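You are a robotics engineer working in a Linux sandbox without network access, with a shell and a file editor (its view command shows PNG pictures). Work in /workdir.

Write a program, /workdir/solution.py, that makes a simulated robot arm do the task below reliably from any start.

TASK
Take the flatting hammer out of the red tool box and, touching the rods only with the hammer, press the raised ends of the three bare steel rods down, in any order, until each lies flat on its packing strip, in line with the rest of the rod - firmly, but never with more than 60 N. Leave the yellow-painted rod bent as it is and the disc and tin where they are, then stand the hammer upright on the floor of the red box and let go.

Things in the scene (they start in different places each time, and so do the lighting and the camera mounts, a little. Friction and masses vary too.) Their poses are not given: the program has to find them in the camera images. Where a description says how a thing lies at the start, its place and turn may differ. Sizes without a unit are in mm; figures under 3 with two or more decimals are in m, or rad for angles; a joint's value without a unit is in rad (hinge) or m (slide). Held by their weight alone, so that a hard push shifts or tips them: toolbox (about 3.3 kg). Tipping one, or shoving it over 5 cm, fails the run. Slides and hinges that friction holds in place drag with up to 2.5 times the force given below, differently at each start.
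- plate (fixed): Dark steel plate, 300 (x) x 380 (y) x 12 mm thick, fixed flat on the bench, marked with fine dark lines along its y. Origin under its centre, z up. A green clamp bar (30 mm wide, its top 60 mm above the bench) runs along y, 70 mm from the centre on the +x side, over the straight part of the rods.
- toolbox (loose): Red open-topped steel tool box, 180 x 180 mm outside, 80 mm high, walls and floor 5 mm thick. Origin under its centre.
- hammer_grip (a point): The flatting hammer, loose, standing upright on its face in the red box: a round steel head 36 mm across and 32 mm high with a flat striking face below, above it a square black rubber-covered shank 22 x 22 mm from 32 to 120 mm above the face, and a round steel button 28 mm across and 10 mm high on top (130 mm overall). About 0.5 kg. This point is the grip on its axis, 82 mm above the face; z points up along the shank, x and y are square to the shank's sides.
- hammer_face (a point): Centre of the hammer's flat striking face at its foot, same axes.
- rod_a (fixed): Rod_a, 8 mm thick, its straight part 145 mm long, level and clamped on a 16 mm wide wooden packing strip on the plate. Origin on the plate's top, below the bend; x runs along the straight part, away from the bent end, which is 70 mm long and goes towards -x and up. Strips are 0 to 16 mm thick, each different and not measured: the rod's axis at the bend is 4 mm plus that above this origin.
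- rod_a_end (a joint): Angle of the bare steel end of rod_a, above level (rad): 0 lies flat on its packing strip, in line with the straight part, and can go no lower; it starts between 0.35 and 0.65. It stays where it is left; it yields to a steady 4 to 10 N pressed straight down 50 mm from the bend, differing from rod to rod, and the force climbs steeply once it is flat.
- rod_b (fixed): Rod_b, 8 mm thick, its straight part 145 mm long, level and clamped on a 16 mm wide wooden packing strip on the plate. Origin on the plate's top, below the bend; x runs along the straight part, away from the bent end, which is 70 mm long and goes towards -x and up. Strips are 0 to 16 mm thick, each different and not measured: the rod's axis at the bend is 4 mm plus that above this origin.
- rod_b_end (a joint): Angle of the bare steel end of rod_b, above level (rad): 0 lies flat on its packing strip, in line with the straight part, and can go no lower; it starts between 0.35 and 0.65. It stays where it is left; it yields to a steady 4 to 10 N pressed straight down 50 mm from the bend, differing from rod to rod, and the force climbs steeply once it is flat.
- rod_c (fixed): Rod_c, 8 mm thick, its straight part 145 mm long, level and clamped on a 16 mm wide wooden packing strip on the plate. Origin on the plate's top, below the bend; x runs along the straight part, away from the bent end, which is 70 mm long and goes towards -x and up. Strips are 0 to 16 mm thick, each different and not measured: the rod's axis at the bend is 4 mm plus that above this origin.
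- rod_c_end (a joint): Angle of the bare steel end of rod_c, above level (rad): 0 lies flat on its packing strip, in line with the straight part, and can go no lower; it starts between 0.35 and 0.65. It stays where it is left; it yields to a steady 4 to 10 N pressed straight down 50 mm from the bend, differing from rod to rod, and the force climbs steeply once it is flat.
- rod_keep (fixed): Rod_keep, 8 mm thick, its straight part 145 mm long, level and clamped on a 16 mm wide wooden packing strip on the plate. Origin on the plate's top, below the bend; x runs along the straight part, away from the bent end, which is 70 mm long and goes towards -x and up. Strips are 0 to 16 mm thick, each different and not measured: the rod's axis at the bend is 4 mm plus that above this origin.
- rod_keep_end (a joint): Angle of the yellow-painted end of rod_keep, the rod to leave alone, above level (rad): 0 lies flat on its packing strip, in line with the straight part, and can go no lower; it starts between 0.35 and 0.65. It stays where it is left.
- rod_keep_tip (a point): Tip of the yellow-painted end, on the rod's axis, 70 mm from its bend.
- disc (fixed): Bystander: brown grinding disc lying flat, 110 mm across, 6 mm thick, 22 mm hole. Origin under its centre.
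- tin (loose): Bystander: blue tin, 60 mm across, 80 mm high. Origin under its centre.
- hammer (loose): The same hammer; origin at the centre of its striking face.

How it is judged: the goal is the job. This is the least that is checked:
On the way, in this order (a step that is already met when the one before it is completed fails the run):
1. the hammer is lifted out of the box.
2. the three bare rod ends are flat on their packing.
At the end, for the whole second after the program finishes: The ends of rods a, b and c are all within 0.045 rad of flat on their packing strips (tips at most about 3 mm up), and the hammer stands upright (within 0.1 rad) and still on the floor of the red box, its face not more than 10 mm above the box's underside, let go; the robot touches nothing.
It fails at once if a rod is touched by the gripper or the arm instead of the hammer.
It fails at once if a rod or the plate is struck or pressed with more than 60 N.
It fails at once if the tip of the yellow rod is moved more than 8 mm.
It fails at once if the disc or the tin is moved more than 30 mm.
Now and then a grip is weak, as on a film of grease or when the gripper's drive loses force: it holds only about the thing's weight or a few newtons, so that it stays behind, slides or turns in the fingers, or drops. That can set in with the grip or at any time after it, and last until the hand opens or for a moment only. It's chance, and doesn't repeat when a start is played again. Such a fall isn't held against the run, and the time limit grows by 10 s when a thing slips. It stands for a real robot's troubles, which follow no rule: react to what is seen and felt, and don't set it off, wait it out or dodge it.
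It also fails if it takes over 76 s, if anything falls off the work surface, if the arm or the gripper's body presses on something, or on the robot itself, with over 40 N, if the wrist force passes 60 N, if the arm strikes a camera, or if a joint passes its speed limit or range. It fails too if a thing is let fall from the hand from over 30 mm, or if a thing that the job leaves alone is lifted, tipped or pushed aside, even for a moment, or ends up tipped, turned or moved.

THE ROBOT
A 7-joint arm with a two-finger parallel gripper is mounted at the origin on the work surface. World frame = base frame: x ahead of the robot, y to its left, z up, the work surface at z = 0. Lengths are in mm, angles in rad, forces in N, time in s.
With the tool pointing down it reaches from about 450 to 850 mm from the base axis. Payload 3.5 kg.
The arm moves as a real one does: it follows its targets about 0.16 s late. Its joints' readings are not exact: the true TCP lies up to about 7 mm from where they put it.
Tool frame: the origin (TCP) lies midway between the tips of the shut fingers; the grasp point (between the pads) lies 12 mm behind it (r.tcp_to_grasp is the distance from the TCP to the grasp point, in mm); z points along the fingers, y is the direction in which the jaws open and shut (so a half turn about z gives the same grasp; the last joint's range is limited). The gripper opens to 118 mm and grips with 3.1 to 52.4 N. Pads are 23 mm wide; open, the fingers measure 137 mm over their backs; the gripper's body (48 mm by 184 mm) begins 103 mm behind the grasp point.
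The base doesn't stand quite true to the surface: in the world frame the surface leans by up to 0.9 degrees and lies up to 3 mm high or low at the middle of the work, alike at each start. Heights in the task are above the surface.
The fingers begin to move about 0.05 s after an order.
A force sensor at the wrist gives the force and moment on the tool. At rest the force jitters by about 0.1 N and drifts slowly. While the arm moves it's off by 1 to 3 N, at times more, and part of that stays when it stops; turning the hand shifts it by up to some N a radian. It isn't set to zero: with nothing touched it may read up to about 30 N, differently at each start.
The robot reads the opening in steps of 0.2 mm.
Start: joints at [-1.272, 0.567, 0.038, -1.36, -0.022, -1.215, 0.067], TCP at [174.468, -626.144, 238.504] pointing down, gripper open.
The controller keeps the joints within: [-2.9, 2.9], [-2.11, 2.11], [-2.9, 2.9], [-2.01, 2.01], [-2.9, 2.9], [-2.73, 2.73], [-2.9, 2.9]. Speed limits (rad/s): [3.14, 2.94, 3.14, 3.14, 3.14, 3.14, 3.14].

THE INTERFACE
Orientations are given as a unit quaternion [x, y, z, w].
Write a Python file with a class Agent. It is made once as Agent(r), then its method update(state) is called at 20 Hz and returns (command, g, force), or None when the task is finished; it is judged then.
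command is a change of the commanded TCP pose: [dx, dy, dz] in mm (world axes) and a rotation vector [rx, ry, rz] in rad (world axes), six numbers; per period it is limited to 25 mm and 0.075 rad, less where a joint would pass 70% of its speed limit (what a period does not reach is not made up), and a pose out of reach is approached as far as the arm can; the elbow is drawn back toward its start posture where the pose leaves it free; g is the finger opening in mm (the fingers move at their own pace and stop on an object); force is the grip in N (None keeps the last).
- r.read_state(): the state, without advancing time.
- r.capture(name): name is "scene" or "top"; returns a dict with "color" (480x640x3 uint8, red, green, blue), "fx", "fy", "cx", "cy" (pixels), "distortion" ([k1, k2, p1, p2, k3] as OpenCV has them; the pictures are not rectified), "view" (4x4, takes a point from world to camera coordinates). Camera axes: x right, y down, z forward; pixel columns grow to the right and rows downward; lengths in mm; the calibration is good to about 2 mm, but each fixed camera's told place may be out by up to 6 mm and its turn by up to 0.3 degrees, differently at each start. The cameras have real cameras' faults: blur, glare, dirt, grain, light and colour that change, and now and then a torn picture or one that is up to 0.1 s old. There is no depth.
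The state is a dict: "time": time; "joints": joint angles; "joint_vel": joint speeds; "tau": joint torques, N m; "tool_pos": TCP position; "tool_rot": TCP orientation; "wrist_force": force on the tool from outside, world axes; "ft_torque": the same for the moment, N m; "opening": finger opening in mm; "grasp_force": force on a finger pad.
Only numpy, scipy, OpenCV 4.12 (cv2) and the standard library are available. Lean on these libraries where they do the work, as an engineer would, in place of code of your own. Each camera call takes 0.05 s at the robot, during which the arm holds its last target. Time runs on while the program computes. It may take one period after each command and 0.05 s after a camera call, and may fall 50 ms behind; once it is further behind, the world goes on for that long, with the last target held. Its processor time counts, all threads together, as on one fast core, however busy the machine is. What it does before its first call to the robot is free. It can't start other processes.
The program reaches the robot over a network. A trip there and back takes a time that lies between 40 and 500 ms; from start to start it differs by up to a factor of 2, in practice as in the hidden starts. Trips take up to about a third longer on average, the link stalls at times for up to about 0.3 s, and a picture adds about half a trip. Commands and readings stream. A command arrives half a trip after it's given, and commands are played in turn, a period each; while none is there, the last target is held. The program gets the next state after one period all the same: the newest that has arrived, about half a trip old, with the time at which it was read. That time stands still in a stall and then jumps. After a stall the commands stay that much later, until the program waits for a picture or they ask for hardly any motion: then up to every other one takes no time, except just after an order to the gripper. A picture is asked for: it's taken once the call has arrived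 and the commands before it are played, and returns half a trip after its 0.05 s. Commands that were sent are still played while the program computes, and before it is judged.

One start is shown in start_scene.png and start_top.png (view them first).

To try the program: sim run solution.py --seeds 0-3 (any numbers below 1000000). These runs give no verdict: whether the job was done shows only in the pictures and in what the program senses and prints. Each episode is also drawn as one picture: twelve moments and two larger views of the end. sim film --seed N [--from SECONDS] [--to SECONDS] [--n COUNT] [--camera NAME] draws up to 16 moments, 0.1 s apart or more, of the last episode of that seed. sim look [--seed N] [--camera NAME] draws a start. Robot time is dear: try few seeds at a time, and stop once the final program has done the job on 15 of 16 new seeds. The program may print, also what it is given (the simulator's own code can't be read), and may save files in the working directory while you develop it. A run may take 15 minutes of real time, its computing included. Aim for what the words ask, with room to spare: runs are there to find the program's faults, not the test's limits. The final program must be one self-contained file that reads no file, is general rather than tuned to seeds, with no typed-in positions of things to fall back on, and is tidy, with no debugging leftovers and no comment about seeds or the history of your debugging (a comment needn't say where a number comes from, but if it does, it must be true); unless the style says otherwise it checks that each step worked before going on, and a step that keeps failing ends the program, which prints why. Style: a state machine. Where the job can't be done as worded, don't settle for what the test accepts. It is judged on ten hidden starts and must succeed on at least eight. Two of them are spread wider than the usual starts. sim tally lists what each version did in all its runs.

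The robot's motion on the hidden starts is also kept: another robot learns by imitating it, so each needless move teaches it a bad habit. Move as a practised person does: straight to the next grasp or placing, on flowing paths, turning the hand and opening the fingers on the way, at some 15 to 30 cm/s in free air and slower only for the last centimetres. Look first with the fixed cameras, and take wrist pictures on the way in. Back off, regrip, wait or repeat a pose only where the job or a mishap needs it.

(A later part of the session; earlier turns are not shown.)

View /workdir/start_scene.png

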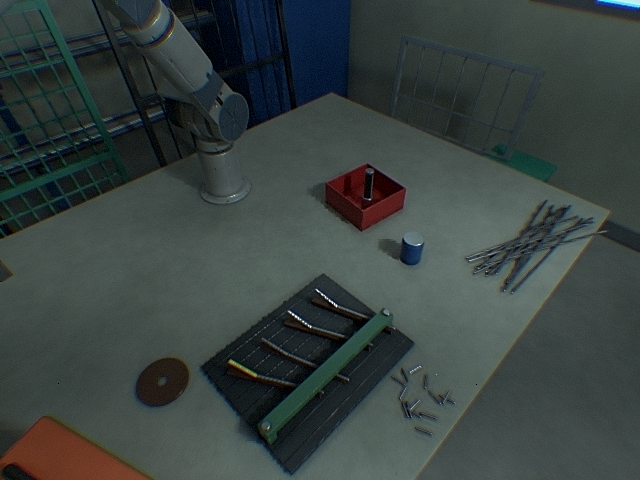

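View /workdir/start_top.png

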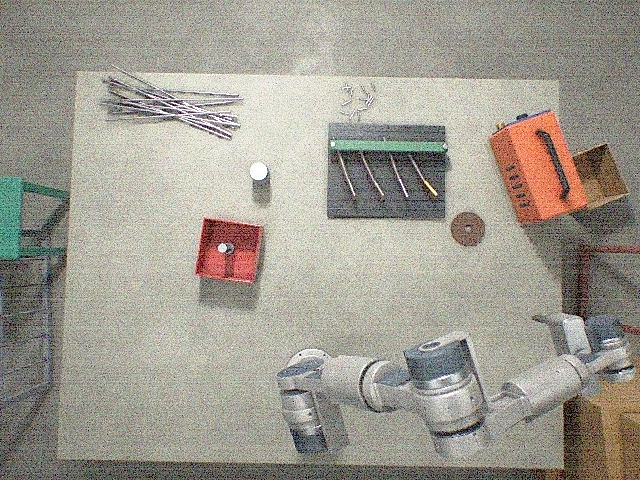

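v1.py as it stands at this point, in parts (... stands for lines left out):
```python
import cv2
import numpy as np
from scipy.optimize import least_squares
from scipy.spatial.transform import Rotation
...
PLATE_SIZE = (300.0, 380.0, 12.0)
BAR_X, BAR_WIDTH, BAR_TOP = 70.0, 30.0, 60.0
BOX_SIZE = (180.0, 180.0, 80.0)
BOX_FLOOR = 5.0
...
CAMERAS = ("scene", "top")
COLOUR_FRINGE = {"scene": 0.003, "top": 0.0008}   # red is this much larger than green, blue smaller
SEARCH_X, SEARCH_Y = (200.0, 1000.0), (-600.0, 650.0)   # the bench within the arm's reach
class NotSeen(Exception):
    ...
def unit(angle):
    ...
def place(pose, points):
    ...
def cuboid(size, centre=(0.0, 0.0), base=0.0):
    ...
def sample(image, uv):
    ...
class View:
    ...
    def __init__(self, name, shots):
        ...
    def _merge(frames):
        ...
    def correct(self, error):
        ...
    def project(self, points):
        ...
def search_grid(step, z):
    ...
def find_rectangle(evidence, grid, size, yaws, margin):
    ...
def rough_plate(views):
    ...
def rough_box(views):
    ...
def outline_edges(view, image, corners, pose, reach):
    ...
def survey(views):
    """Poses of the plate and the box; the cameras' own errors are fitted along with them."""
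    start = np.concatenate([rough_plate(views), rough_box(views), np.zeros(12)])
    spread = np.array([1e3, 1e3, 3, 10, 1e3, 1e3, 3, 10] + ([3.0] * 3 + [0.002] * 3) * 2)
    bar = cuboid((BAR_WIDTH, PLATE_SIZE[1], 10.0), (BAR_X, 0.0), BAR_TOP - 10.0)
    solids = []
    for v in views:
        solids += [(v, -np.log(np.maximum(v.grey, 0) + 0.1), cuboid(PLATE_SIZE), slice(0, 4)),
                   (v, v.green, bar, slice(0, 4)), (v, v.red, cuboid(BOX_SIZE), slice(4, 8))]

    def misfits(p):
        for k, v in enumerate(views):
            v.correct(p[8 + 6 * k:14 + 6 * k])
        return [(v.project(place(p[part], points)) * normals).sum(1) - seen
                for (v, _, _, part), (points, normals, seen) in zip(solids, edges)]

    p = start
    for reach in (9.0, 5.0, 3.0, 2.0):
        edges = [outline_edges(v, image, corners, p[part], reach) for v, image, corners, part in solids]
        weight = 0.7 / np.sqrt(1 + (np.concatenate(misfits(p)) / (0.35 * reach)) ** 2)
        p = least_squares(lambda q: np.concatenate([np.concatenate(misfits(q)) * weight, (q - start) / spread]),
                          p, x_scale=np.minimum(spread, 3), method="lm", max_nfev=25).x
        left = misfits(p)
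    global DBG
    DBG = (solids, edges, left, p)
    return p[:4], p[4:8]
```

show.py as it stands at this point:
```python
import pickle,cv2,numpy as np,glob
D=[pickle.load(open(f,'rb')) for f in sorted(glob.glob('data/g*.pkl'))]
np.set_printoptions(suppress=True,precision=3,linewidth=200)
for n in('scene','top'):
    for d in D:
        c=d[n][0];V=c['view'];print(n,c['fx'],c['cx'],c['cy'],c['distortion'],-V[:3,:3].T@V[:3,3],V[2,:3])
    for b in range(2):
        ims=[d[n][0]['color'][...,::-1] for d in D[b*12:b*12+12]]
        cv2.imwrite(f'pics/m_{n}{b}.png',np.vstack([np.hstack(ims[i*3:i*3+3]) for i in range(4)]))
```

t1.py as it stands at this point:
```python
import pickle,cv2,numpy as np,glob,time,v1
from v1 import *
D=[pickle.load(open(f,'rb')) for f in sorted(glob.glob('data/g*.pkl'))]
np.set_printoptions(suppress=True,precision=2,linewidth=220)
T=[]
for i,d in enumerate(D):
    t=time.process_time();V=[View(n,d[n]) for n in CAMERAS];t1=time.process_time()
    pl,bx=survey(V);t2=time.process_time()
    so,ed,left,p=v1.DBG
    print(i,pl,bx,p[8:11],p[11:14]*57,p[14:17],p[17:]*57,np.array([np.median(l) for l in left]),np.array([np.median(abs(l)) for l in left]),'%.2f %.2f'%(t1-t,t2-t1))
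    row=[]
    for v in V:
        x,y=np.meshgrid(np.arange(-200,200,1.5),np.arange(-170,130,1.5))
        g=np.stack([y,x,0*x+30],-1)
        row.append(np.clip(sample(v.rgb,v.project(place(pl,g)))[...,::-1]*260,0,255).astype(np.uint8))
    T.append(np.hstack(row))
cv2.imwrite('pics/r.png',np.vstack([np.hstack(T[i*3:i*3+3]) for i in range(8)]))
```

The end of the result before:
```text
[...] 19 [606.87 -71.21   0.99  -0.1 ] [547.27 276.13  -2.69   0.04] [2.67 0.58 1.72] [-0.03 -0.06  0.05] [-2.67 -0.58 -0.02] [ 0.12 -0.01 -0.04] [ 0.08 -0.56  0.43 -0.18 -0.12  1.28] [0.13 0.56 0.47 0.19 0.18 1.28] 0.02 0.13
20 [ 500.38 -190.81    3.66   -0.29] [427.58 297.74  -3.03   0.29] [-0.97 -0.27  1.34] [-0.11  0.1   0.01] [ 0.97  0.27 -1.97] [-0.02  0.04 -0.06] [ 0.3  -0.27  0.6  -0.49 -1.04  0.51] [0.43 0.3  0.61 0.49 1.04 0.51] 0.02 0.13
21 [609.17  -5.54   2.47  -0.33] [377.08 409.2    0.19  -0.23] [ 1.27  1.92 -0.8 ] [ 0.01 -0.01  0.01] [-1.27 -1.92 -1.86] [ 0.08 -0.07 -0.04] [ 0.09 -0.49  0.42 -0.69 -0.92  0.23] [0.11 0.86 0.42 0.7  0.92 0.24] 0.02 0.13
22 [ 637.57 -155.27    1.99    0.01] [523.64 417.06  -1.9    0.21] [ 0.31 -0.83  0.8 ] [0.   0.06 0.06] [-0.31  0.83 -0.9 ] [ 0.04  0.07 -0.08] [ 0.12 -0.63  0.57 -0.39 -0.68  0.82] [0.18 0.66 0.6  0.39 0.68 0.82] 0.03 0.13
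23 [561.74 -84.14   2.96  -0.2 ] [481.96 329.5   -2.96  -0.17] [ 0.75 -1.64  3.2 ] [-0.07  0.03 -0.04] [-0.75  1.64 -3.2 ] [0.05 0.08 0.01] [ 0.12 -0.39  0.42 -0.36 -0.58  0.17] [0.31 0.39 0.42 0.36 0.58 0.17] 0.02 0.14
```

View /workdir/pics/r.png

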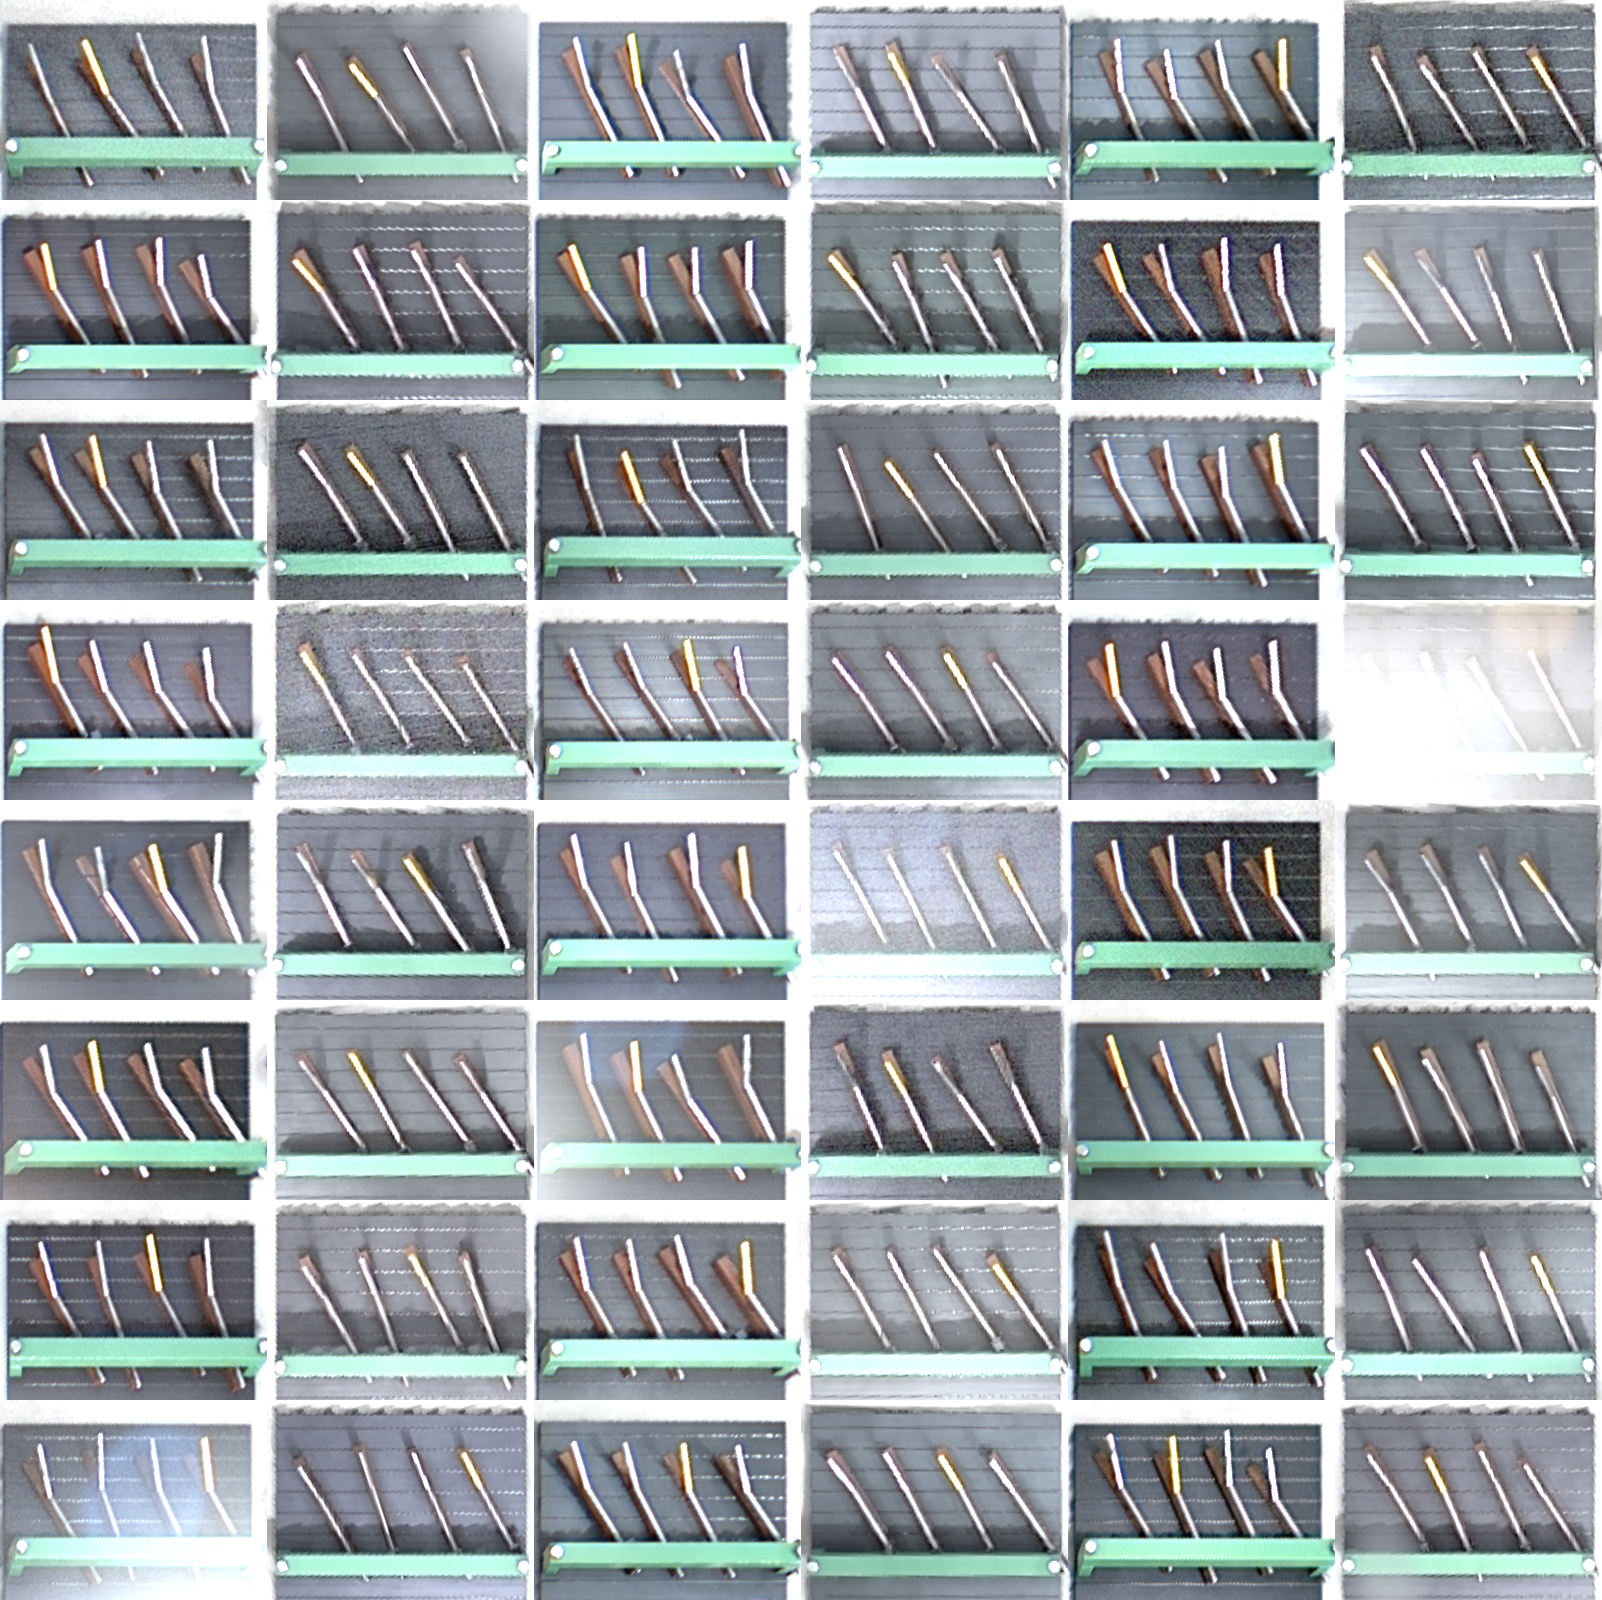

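```bash
cd /workdir; python3 - <<'E'
s=open('v1.py').read()
s=s.replace('''rough_box(views), np.zeros(12)])''','''rough_box(views), np.zeros(18)])''')
s=s.replace('''([3.0] * 3 + [0.002] * 3) * 2)''','''([3.0] * 3 + [0.002] * 3) * 2
                      + [0.3, 1.0, 1.0] * 2)''')
s=s.replace('''.sum(1) - seen
                for (v, _, _, part), (points, normals, seen) in zip(solids, edges)]''','''.sum(1) + swell - seen
                for (v, _, _, part), (points, normals, seen), swell in zip(solids, edges, p[20:])]''')
s+='''

ROD_END, ROD_RADIUS, STRIP_MAX = 70.0, 4.0, 16.0


def maximise(score, start, spread, low, high, rounds=8, count=300):
    """Cross-entropy search for the parameters with the highest (vectorised) score."""
    rng = np.random.default_rng(0)
    mean, root = np.asarray(start, float), np.diag(spread)
    for _ in range(rounds):
        trial = np.clip(mean + rng.standard_normal((count, len(mean))) @ root.T, low, high)
        elite = trial[np.argsort(score(trial))[-count // 10:]]
        root = np.linalg.cholesky(np.cov(elite.T) + np.diag((0.1 * np.asarray(spread)) ** 2))
        mean = elite.mean(0)
    return mean, score(mean[None])[0]


class PlateMap:
    """A view redrawn in the plate's frame, with the rods brought out as ridges."""

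    STEP, HEIGHT, CORNER = 1.5, 28.0, np.array([-165.0, -210.0])

    def __init__(self, view, plate):
        self.eye = place([0, 0, 0, -plate[3]], view.eye - plate[:3])
        x, y = np.meshgrid(*[np.arange(c, -c, self.STEP) for c in self.CORNER])
        rgb = sample(view.rgb, view.project(place(plate, np.stack([x, y, 0 * x + self.HEIGHT], -1))))
        self.rgb = rgb
        rgb = cv2.GaussianBlur(rgb, (0, 0), 1.0)
        grey = rgb.mean(2)
        # The comparison runs along the plate's y, so the plate's own lines drop out.
        ridge = grey - 0.5 * (np.roll(grey, 6, 0) + np.roll(grey, -6, 0))
        among_rods = (x > -100) & (x < 25) & (abs(y) < 160)
        self.ridge = np.tanh(ridge / np.percentile(ridge[among_rods], 97)).astype(np.float32)
        yellow = 0.4 * rgb[..., 0] + 0.6 * rgb[..., 1] - rgb[..., 2]
        self.yellow = yellow - 0.5 * (np.roll(yellow, 12, 0) + np.roll(yellow, -12, 0))

    def pixel(self, points):
        scale = (self.HEIGHT - self.eye[2]) / (points[..., 2:] - self.eye[2])
        return (self.eye[:2] + (points[..., :2] - self.eye[:2]) * scale - self.CORNER) / self.STEP

    def mean(self, image, points):
        return sample(image, self.pixel(points)).mean(-1)


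def rod_points(rod, s):
    """Axis points in the plate's frame, s mm from the bend (negative: the raised end).

    A rod is (y at the plate's x = 0, yaw, strip thickness, distance from x = 0 to the bend, angle).
    """
    y, yaw, strip, bend, angle = np.moveaxis(rod, -1, 0)[..., None]
    along = bend + np.where(s < 0, s * np.cos(angle), s)
    z = PLATE_SIZE[2] + strip + ROD_RADIUS + np.maximum(-s, 0) * np.sin(angle)
    return np.stack([along * np.cos(yaw), y + along * np.sin(yaw), z], -1)


def rod_score(maps, rods):
    end = rod_points(rods, np.linspace(-ROD_END + 2, -2, 14))
    beyond = rod_points(rods, -ROD_END - np.array([4.0, 8.0, 12.0]))
    straight = rod_points(rods, np.linspace(2, 32 - rods[:, 3], 12, axis=-1))
    return sum(m.mean(m.ridge, end) + m.mean(m.ridge, straight)
               - 0.25 * np.maximum(m.mean(m.ridge, beyond), 0) for m in maps) / (2 * len(maps))


def find_rods(views, plate):
    """The four rods in order along the plate's y, and which of them is the yellow one."""
    maps = [PlateMap(v, plate) for v in views]
    lines = np.stack(np.meshgrid(np.arange(-170, 171, 3.0), np.arange(-0.8, 0.81, 0.06), [2.0, 8.0, 14.0],
                                 [0.0], [0.0], indexing="ij"), -1).reshape(-1, 5)
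    spans = {"scene": np.linspace(-25, 35, 10), "top": np.linspace(-70, 45, 16)}
    score = sum(m.mean(m.ridge, rod_points(lines, spans[v.name])) for v, m in zip(views, maps))
    rods, scores = [], []
    for _ in range(4):
        line = lines[score.argmax()]
        gap = lines[:, 0] - line[0], lines[:, 0] - line[0] - 50 * (np.tan(lines[:, 1]) - np.tan(line[1]))
        score[(abs(gap[0]) < 30) | (abs(gap[1]) < 25) | (gap[0] * gap[1] < 0)] = -np.inf
        fits = [maximise(lambda r: rod_score(maps, r), [*line[:3], bend, 0.5], [2.5, 0.04, 4.0, 10.0, 0.1],
                         [-200, -1, 0, -90, 0.3], [200, 1, STRIP_MAX, 20, 0.7]) for bend in (-45.0, -15.0)]
        rod, quality = max(fits, key=lambda f: f[1])
        rods.append(rod)
        scores.append(quality)
    order = np.argsort([r[0] for r in rods])
    rods, scores = np.array(rods)[order], np.array(scores)[order]
    yellow = sum(m.mean(m.yellow, rod_points(rods, np.linspace(-62, -8, 12))) for m in maps)
    global DBG2
    DBG2 = maps, scores, yellow
    return rods, int(yellow.argmax())
'''
open('v1.py','w').write(s)
E
cat > t2.py <<'E'
import pickle,cv2,numpy as np,glob,time,v1
from v1 import *
D=[pickle.load(open(f,'rb')) for f in sorted(glob.glob('data/g*.pkl'))]
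np.set_printoptions(suppress=True,precision=2,linewidth=220)
T=[];R=[];Z=[]
for i,d in enumerate(D):
    V=[View(n,d[n]) for n in CAMERAS]
    pl,bx=survey(V);t=time.process_time()
    rods,y=find_rods(V,pl);t=time.process_time()-t
    maps,sc,ye=v1.DBG2
    print(i,pl,bx,sc,ye,rods[:,3],rods[:,4],rods[:,2],'%.2f'%t);R.append(rods)
    row=[]
    for m in maps:
        im=np.clip(m.rgb[...,::-1]*230,0,255).astype(np.uint8)
        im=cv2.resize(im,None,fx=1.5,fy=1.5)
        for r in rods:
            for q in m.pixel(rod_points(r,np.array([-70,0,50.]))):
                cv2.circle(im,tuple(np.round((q*1.5+.25)*16).astype(int)),28,(0,0,255),-1,cv2.LINE_AA,4)
        row.append(np.transpose(im[40:370,30:220],(1,0,2)))
    T.append(np.hstack(row))
R=np.array(R);print(R.min(0),R.max(0))
cv2.imwrite('pics/r.png',np.vstack([np.hstack(T[i*3:i*3+3]) for i in range(8)]))
E
OMP_NUM_THREADS=1 python3 t2.py
```

View /workdir/pics/r.png

```text
0 [ 534.51 -181.45    1.03   -0.51] [578.89 306.31   1.84   0.13] [0.74 0.8  0.76 0.79] [ 0.02  0.58 -0.03 -0.04] [-30.69 -35.97 -50.11 -35.89] [0.49 0.63 0.4  0.57] [ 6.83 15.99 11.63 12.17] 0.09
1 [ 702.74 -144.49   -0.43   -0.32] [516.14 405.83  -0.61  -0.05] [0.69 0.81 0.67 0.76] [0.04 0.92 0.06 0.  ] [-38.39 -43.56  -2.42 -27.46] [0.48 0.54 0.3  0.44] [15.66 13.11  3.29 16.  ] 0.09
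2 [636.37 -73.64   1.02  -0.07] [544.98 346.22  -0.21  -0.26] [0.72 0.73 0.75 0.77] [ 0.05  0.04 -0.01  0.65] [-38.67 -29.9  -42.97 -45.17] [0.62 0.56 0.4  0.61] [ 9.73 11.43 12.74 11.78] 0.09
3 [ 646.42 -196.17    1.05    0.26] [430.92 330.79  -2.06  -0.2 ] [0.74 0.74 0.76 0.78] [ 0.65 -0.1  -0.1  -0.09] [-42.84 -41.52 -48.37 -30.  ] [0.67 0.37 0.56 0.45] [15.99 14.62  8.47  6.17] 0.09
4 [ 631.47 -153.69    0.48    0.22] [546.42 224.3    0.45  -0.19] [0.72 0.72 0.73 0.7 ] [ 0.66 -0.07 -0.06 -0.07] [-42.91 -27.58 -34.03 -39.52] [0.41 0.54 0.63 0.62] [11.77 15.38 12.86 16.  ] 0.09
5 [ 644.88 -154.71   -0.39   -0.04] [558.32 232.61   0.72  -0.27] [0.77 0.65 0.66 0.79] [ 0.7  -0.07 -0.13 -0.06] [-41.76 -39.8  -36.83 -30.79] [0.47 0.53 0.58 0.35] [11.02  9.6  16.   11.92] 0.09
6 [ 579.56 -148.43    0.96   -0.13] [503.78 229.52  -0.87  -0.1 ] [0.77 0.77 0.8  0.78] [-0.04  0.59 -0.06 -0.07] [-51.71 -53.47 -36.42 -36.15] [0.52 0.64 0.47 0.52] [11.42  8.32 11.95 16.  ] 0.09
7 [ 533.11 -108.64    0.85   -0.28] [559.92 330.7   -0.05   0.19] [0.74 0.78 0.77 0.77] [ 0.01  0.51 -0.07 -0.07] [-39.19 -29.51 -47.22 -50.09] [0.32 0.41 0.43 0.53] [14.65  7.26  9.66 15.99] 0.09
8 [ 669.62 -135.18    0.62    0.09] [504.89 335.89  -3.2   -0.07] [0.75 0.75 0.76 0.8 ] [-0.08 -0.1  -0.13  0.4 ] [-47.24 -44.11 -28.29 -50.29] [0.37 0.42 0.44 0.4 ] [13.27 10.66 15.92 15.99] 0.09
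9 [592.54 -84.2    0.37  -0.21] [525.99 313.77   0.5    0.24] [0.69 0.74 0.76 0.76] [ 0.26 -0.04 -0.07 -0.08] [-53.27 -42.13 -45.39 -31.64] [0.67 0.43 0.49 0.55] [16.    8.74  7.46  6.77] 0.09
10 [ 686.46 -162.31    3.03   -0.28] [397.01 253.98  -0.15   0.2 ] [0.75 0.75 0.82 0.78] [ 0.05  0.03  0.69 -0.06] [-37.7  -46.32 -45.65 -40.95] [0.42 0.37 0.53 0.62] [ 9.65 10.79 10.46  8.58] 0.09
11 [482.43 -38.71   0.13   0.08] [443.72 408.83  -0.99  -0.22] [0.55 0.64 0.77 0.83] [ 0.52 -0.09 -0.14 -0.14] [-38.58 -35.31 -29.44 -42.98] [0.63 0.37 0.49 0.45] [ 7.08 14.45  9.76  5.05] 0.09
12 [ 596.28 -122.52   -0.56    0.17] [575.1  272.37  -1.35  -0.23] [0.7  0.65 0.76 0.75] [-0.01  0.01  0.59 -0.05] [-42.84 -11.05 -35.64 -46.49] [0.54 0.3  0.46 0.54] [ 7.96  3.48 16.   15.79] 0.09
13 [667.96 -46.75   2.36  -0.27] [546.3  338.19  -2.03  -0.3 ] [0.72 0.74 0.75 0.82] [-0.02 -0.   -0.01  0.5 ] [-48.73 -37.64 -44.32 -34.44] [0.49 0.48 0.52 0.49] [ 8.63  4.35 14.77  3.48] 0.09
14 [ 590.18 -231.11    0.36    0.14] [575.99 330.34   0.72   0.13] [0.69 0.71 0.75 0.84] [-0.03 -0.04 -0.07  0.65] [-35.61 -42.3  -38.21 -36.27] [0.67 0.61 0.56 0.55] [16.   15.51  8.76  5.8 ] 0.09
15 [606.21  -1.07  -0.49  -0.05] [556.84 407.84   0.05  -0.09] [0.68 0.8  0.79 0.75] [ 0.02  0.76 -0.02 -0.01] [-36.97 -40.51 -44.37 -32.69] [0.51 0.41 0.36 0.41] [7.82 7.44 7.99 9.19] 0.09
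16 [708.56 -86.58  -0.6   -0.08] [552.02 315.03  -0.34   0.21] [0.56 0.77 0.74 0.68] [-0.04  0.66 -0.03 -0.09] [ -8.25 -35.41 -27.12 -18.54] [0.3  0.64 0.36 0.3 ] [16.   16.    6.17 15.11] 0.09
17 [ 657.28 -266.7    -0.21   -0.41] [477.5  386.82  -0.61   0.07] [0.8  0.77 0.8  0.71] [ 0.79 -0.   -0.01 -0.07] [-46.08 -36.59 -43.99 -27.96] [0.41 0.54 0.41 0.67] [ 9.31 13.2  15.87 15.87] 0.09
18 [ 588.55 -132.79   -0.82   -0.38] [436.72 404.57  -0.69   0.05] [0.75 0.7  0.75 0.75] [-0.02 -0.    0.54 -0.05] [-27.94 -29.54 -48.15 -30.56] [0.61 0.49 0.64 0.52] [15.78 10.56  7.47 16.  ] 0.09
19 [608.92 -72.22   0.75  -0.1 ] [550.05 273.02  -0.54   0.02] [0.72 0.76 0.79 0.81] [-0.05 -0.03 -0.07  0.53] [-42.34 -40.07 -52.88 -37.3 ] [0.51 0.39 0.38 0.63] [12.41 11.13 14.73 15.99] 0.09
20 [ 502.69 -192.35    1.84   -0.29] [429.47 295.37  -0.84   0.29] [0.7  0.76 0.76 0.8 ] [0.07 0.04 0.05 0.64] [-41.35 -30.72 -36.4  -32.75] [0.52 0.42 0.5  0.52] [16.   16.   15.99  9.2 ] 0.09
21 [610.51  -5.81   1.51  -0.33] [378.23 408.22   0.6   -0.23] [0.75 0.69 0.71 0.76] [-0.05 -0.03 -0.04  0.49] [-28.73 -44.47 -38.61 -45.17] [0.6  0.62 0.4  0.5 ] [13.04  6.67 10.09  7.78] 0.09
22 [ 638.9  -154.92    1.87    0.01] [526.4  418.96  -1.12   0.2 ] [0.76 0.79 0.8  0.81] [-0.04 -0.02  0.55 -0.06] [-40.72 -39.31 -42.44 -37.79] [0.59 0.39 0.59 0.49] [16.   10.83  5.03 15.12] 0.09
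23 [562.86 -85.47   0.69  -0.2 ] [486.75 320.29   0.06  -0.17] [0.73 0.77 0.75 0.78] [-0.02  0.77 -0.04 -0.06] [-48.49 -35.72 -47.56 -28.69] [0.65 0.62 0.59 0.55] [ 9.64 13.97 13.98  7.71] 0.09
[[-111.59    0.34    6.83  -53.27    0.3 ]
 [ -29.95    0.33    3.48  -53.47    0.3 ]
 [  47.58    0.34    3.29  -52.88    0.3 ]
 [ 124.51    0.35    3.48  -50.29    0.3 ]] [[-85.85   0.6   16.    -8.25   0.67]
 [ -7.32   0.61  16.   -11.05   0.64]
 [ 69.37   0.64  16.    -2.42   0.64]
 [147.19   0.61  16.   -18.54   0.67]]
```

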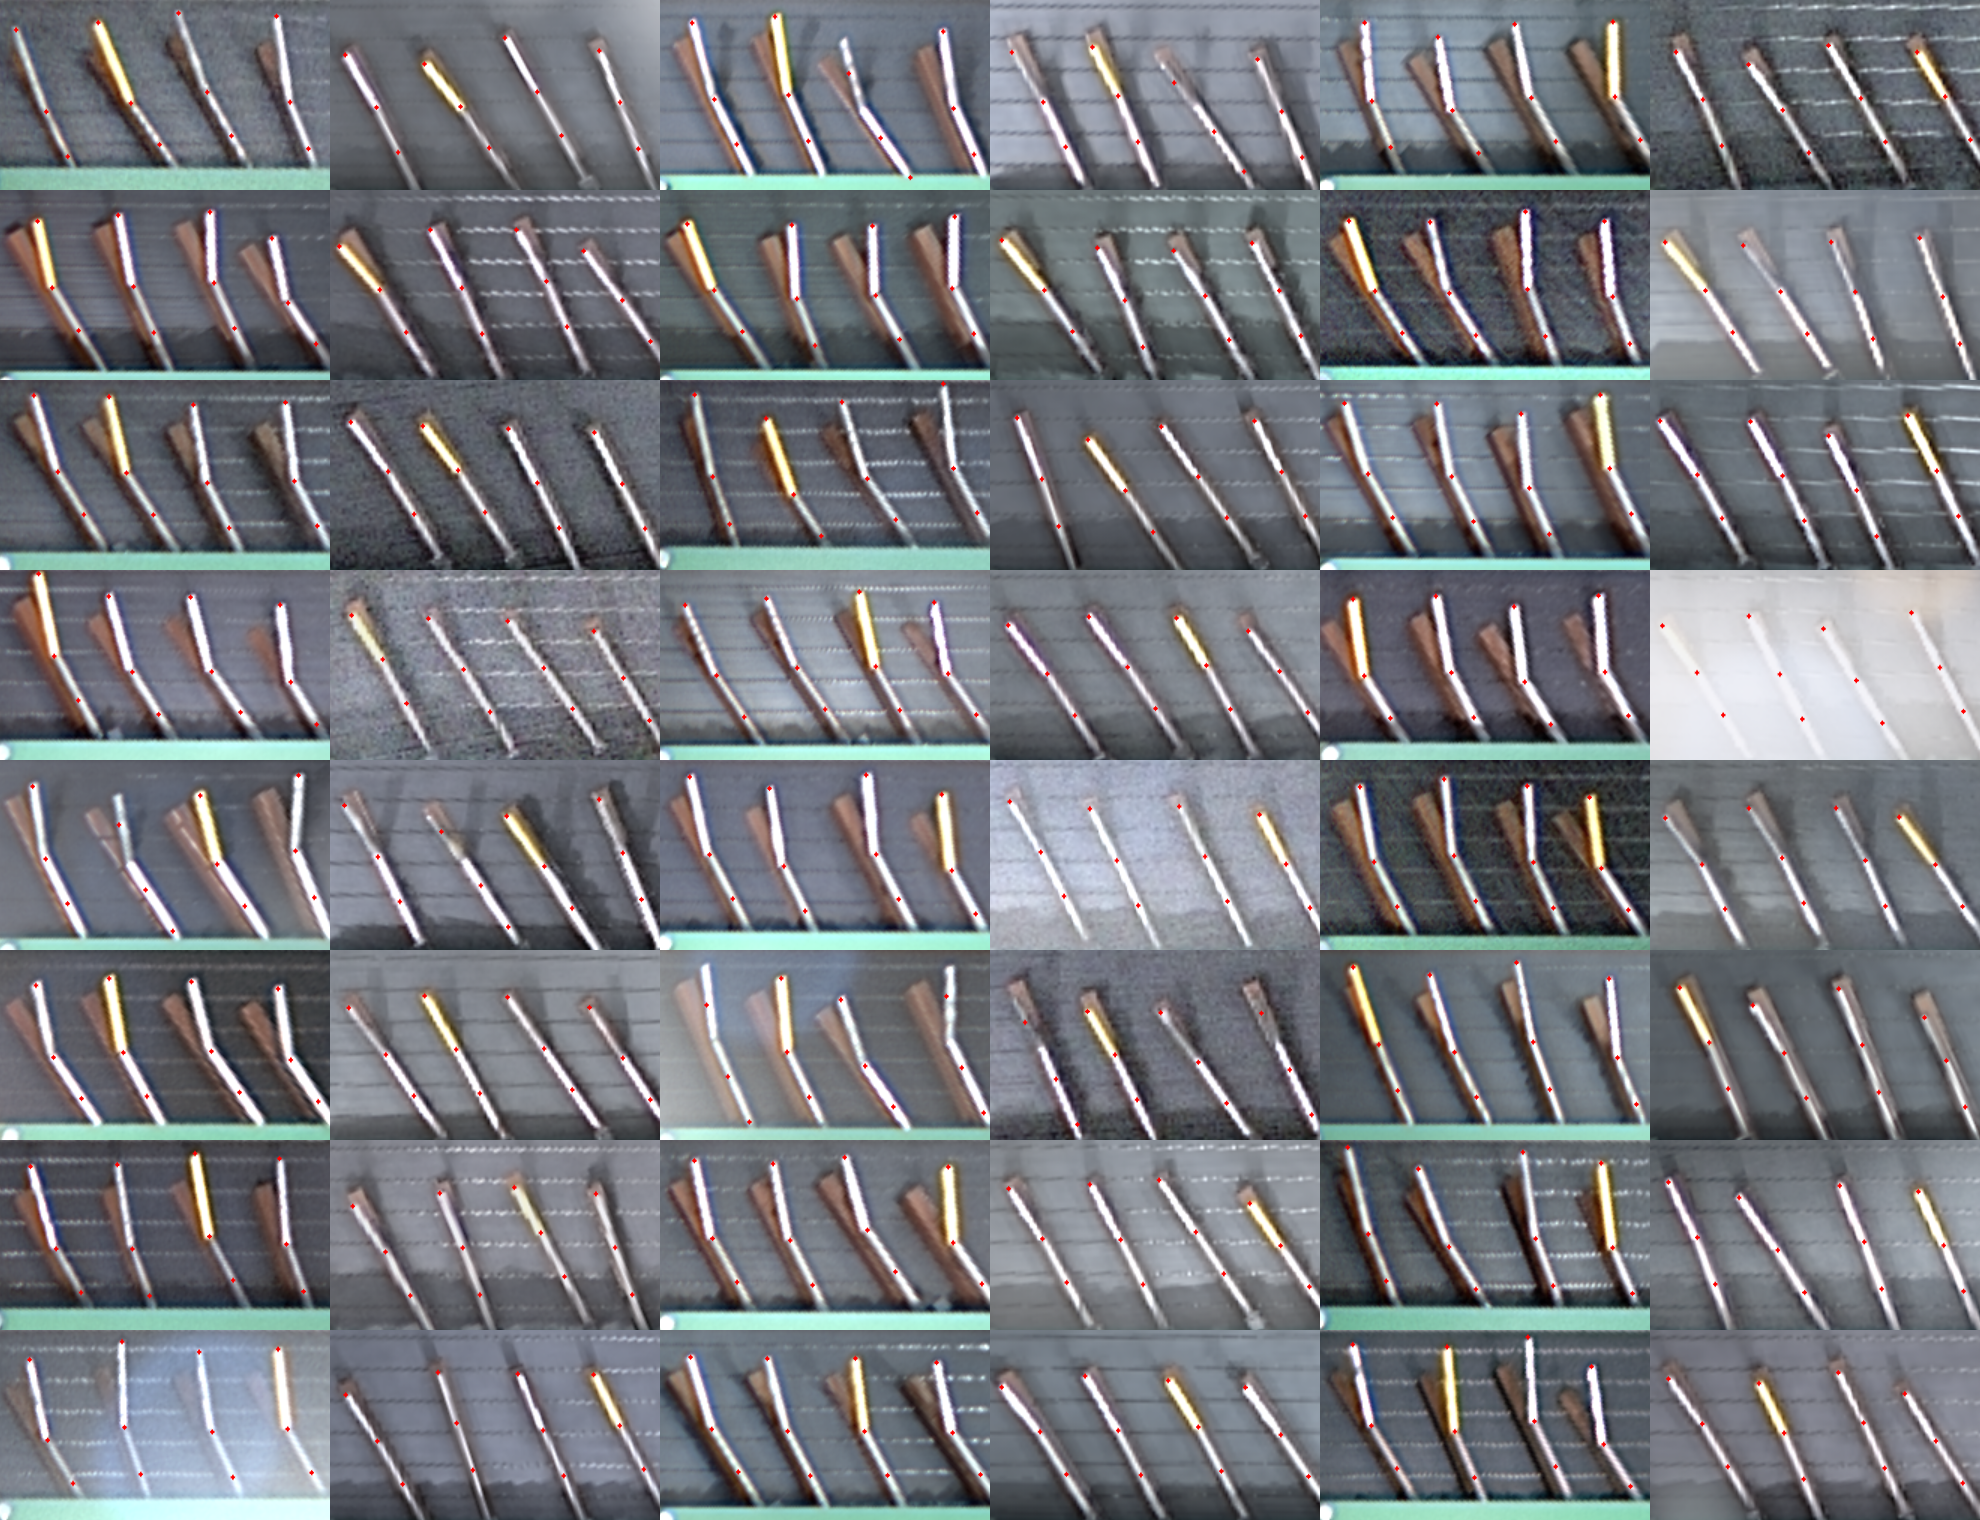

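```bash
cd /workdir; python3 - <<'E'
s=open('v1.py').read()
a=s.index('def rod_score');b=s.index('def find_rods')
s=s[:a]+'''def rod_score(maps, rods):
    """Bright ridge along the rod but not past its tip, and the brown strip ending under it."""
    glint = np.array([0, 0, 0.6 * ROD_RADIUS])   # the bright line runs along a rod's upper side
    end = rod_points(rods, np.linspace(-ROD_END + 2, -2, 14)) + glint
    beyond = rod_points(rods, -ROD_END - np.array([4.0, 8.0, 12.0])) + glint
    length = 32 - rods[:, 3]
    straight = rod_points(rods, np.linspace(2, length, 12, axis=-1)) + glint
    strip = rod_points(rods * [1, 1, 1, 1, 0], -ROD_END + np.array([10, 5, 0, -10, -15, -20.0])) - [0, 0, ROD_RADIUS]
    total = 0
    for m in maps:
        total += (m.mean(m.ridge, end) + length / ROD_END * (m.mean(m.ridge, straight) - 0.2)
                  - 0.2 * np.maximum(m.mean(m.ridge, beyond), 0)
                  + 0.15 * (m.mean(m.brown, strip[:, :3]) - m.mean(m.brown, strip[:, 3:])))
    return total / len(maps)


'''+s[b:]
s=s.replace('''        yellow = 0.4 *''','''        brown = cv2.GaussianBlur(rgb[..., 0] - rgb[..., 1], (0, 0), 1.0)
        brown -= 0.5 * (np.roll(brown, 12, 0) + np.roll(brown, -12, 0))
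        self.brown = np.clip(brown / np.percentile(brown[among_rods], 95), 0, 1).astype(np.float32)
        yellow = 0.4 *''')
s=s.replace("[200, 1, STRIP_MAX, 20, 0.7]","[200, 1, STRIP_MAX + 2, 10, 0.7]").replace("(-45.0, -15.0)","(-50.0, -25.0)")
open('v1.py','w').write(s)
E
OMP_NUM_THREADS=1 python3 t2.py | cut -c 65-; cat > t3.py <<'E'
import pickle,cv2,numpy as np,glob,time,v1
from v1 import *
D=[pickle.load(open(f,'rb')) for f in sorted(glob.glob('data/g*.pkl'))]
T=[]
for i in (0,1,6,8,18,23):
    d=D[i];V=[View(n,d[n]) for n in CAMERAS]
    pl,bx=survey(V);so,ed,left,p=v1.DBG
    row=[]
    for k in (2,5):
        v=so[k][0];c=v.project(bx[:3]+[0,0,40]).astype(int)-52
        pts,nr,seen=ed[k];at=v.project(place(bx,pts));me=at+nr*(seen-(at*nr).sum(1))[:,None]
        for src in (v.rgb[...,::-1]*200,cv2.merge([v.red*150+40]*3)):
            im=cv2.resize(np.clip(src[c[1]:c[1]+104,c[0]:c[0]+104],0,255).astype(np.uint8),None,fx=4,fy=4,interpolation=cv2.INTER_CUBIC)
            for P,col in((at,(0,255,0)),(me,(255,0,0))):
                for q in P: cv2.circle(im,tuple(((q-c)*4+2).astype(int)),1,col,-1)
            row.append(im)
    T.append(np.hstack(row))
cv2.imwrite('pics/b.png',np.vstack(T[1:]))
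E
python3 t3.py
```

View /workdir/pics/b.png

```text
] [1.35 1.51 1.53 1.5 ] [ 0.01  0.58 -0.03 -0.04] [-33.8  -35.55 -51.28 -36.13] [0.56 0.61 0.4  0.58] [ 3.58 14.53  8.93  9.17] 0.11
] [1.31 1.57 1.14 1.35] [0.03 0.9  0.   0.01] [-38.79 -46.65 -32.61 -26.65] [0.48 0.6  0.52 0.41] [13.17 10.19  3.14 15.88] 0.11
.34 1.32 1.46 1.51] [ 0.03  0.02 -0.01  0.68] [-39.56 -30.21 -43.84 -44.71] [0.64 0.57 0.41 0.6 ] [ 6.99  8.66 10.05  9.31] 0.11
] [1.41 1.44 1.5  1.4 ] [ 0.64 -0.12 -0.12 -0.1 ] [-42.19 -42.28 -48.66 -30.68] [0.64 0.38 0.56 0.46] [14.8  12.03  5.81  3.74] 0.11
] [1.4  1.31 1.35 1.43] [ 0.64 -0.1  -0.1  -0.09] [-43.07 -27.39 -34.71 -38.77] [0.42 0.53 0.65 0.57] [ 9.29 12.95 10.08 17.26] 0.11
] [1.51 1.25 1.29 1.46] [ 0.69 -0.1  -0.15 -0.07] [-42.86 -40.49 -33.87 -31.31] [0.48 0.54 0.48 0.35] [ 8.51  7.12 17.79  9.48] 0.11
] [1.58 1.53 1.51 1.46] [-0.06  0.58 -0.06 -0.08] [-54.01 -54.26 -36.99 -36.14] [0.55 0.65 0.46 0.5 ] [ 9.01  5.93  9.42 16.42] 0.11
] [1.42 1.4  1.53 1.57] [ 0.01  0.5  -0.08 -0.06] [-40.94 -29.89 -50.15 -50.39] [0.34 0.41 0.46 0.52] [11.98  4.76  7.07 15.02] 0.11
] [1.5  1.48 1.38 1.6 ] [-0.07 -0.1  -0.13  0.42] [-47.83 -44.38 -29.18 -50.78] [0.39 0.42 0.46 0.39] [10.66  8.22 13.35 14.5 ] 0.11
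.54 1.43 1.48 1.38] [ 0.26 -0.06 -0.08 -0.07] [-50.84 -44.64 -45.37 -32.06] [0.59 0.46 0.48 0.55] [17.99  6.32  5.03  4.33] 0.11
 ] [1.41 1.48 1.59 1.49] [ 0.04  0.01  0.68 -0.06] [-37.99 -47.04 -45.6  -40.83] [0.43 0.38 0.53 0.62] [7.16 8.4  8.11 5.95] 0.11
0.98 1.19 1.4  1.59] [ 0.47 -0.11 -0.14 -0.1 ] [-38.   -34.93 -30.   -45.28] [0.63 0.34 0.5  0.48] [ 4.22 11.87  7.12  2.23] 0.11
3] [1.4  1.21 1.48 1.49] [-0.02  0.01  0.58 -0.05] [-44.51 -39.61 -34.67 -47.08] [0.57 0.58 0.38 0.55] [ 5.52  3.03 17.46 13.06] 0.11
1.44 1.41 1.49 1.51] [-0.03 -0.01 -0.01  0.53] [-49.89 -38.91 -45.58 -35.02] [0.52 0.5  0.55 0.51] [ 6.24  1.74 12.06  0.7 ] 0.11
3] [1.33 1.39 1.39 1.55] [-0.03 -0.07 -0.09  0.63] [-35.27 -44.35 -39.02 -37.83] [0.63 0.65 0.57 0.58] [16.5  12.86  6.2   3.07] 0.11
1.3  1.52 1.57 1.39] [ 0.    0.74 -0.01  0.02] [-37.87 -41.28 -45.14 -33.57] [0.53 0.42 0.37 0.43] [5.15 4.83 5.46 6.61] 0.11
1.17 1.44 1.31 1.35] [-0.05  0.64 -0.03 -0.02] [-43.6  -36.15 -29.04 -45.68] [0.57 0.63 0.37 0.56] [17.97 16.19  3.91 14.05] 0.11
7] [1.56 1.49 1.59 1.27] [ 0.79 -0.02 -0.02 -0.07] [-49.79 -37.82 -45.25 -28.74] [0.47 0.56 0.44 0.69] [ 6.5  10.59 13.12 13.31] 0.11
5] [1.37 1.28 1.44 1.38] [-0.05 -0.01  0.54 -0.05] [-29.62 -30.8  -48.48 -28.8 ] [0.65 0.51 0.65 0.46] [12.55  7.78  4.87 16.5 ] 0.11
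1.41 1.46 1.62 1.54] [-0.06 -0.05 -0.07  0.55] [-42.48 -40.61 -53.05 -36.89] [0.51 0.4  0.37 0.62] [10.03  8.75 12.34 14.63] 0.12
9] [1.41 1.41 1.42 1.43] [0.07 0.03 0.04 0.62] [-40.94 -30.79 -36.36 -33.79] [0.45 0.39 0.49 0.54] [17.97 15.81 14.52  6.5 ] 0.11
1.38 1.32 1.34 1.43] [-0.08 -0.04 -0.03  0.53] [-28.31 -43.39 -38.81 -46.61] [0.59 0.6  0.39 0.52] [10.55  4.23  7.94  5.27] 0.12
 ] [1.52 1.53 1.51 1.51] [-0.05 -0.03  0.56 -0.07] [-40.69 -40.81 -42.9  -38.89] [0.55 0.42 0.6  0.51] [16.62  7.7   2.49 12.41] 0.11
1.43 1.41 1.48 1.41] [-0.06  0.76 -0.05 -0.04] [-49.04 -37.83 -48.51 -29.3 ] [0.65 0.66 0.61 0.56] [ 7.21 11.02 11.18  5.02] 0.11



99 -28.31   0.65]
```

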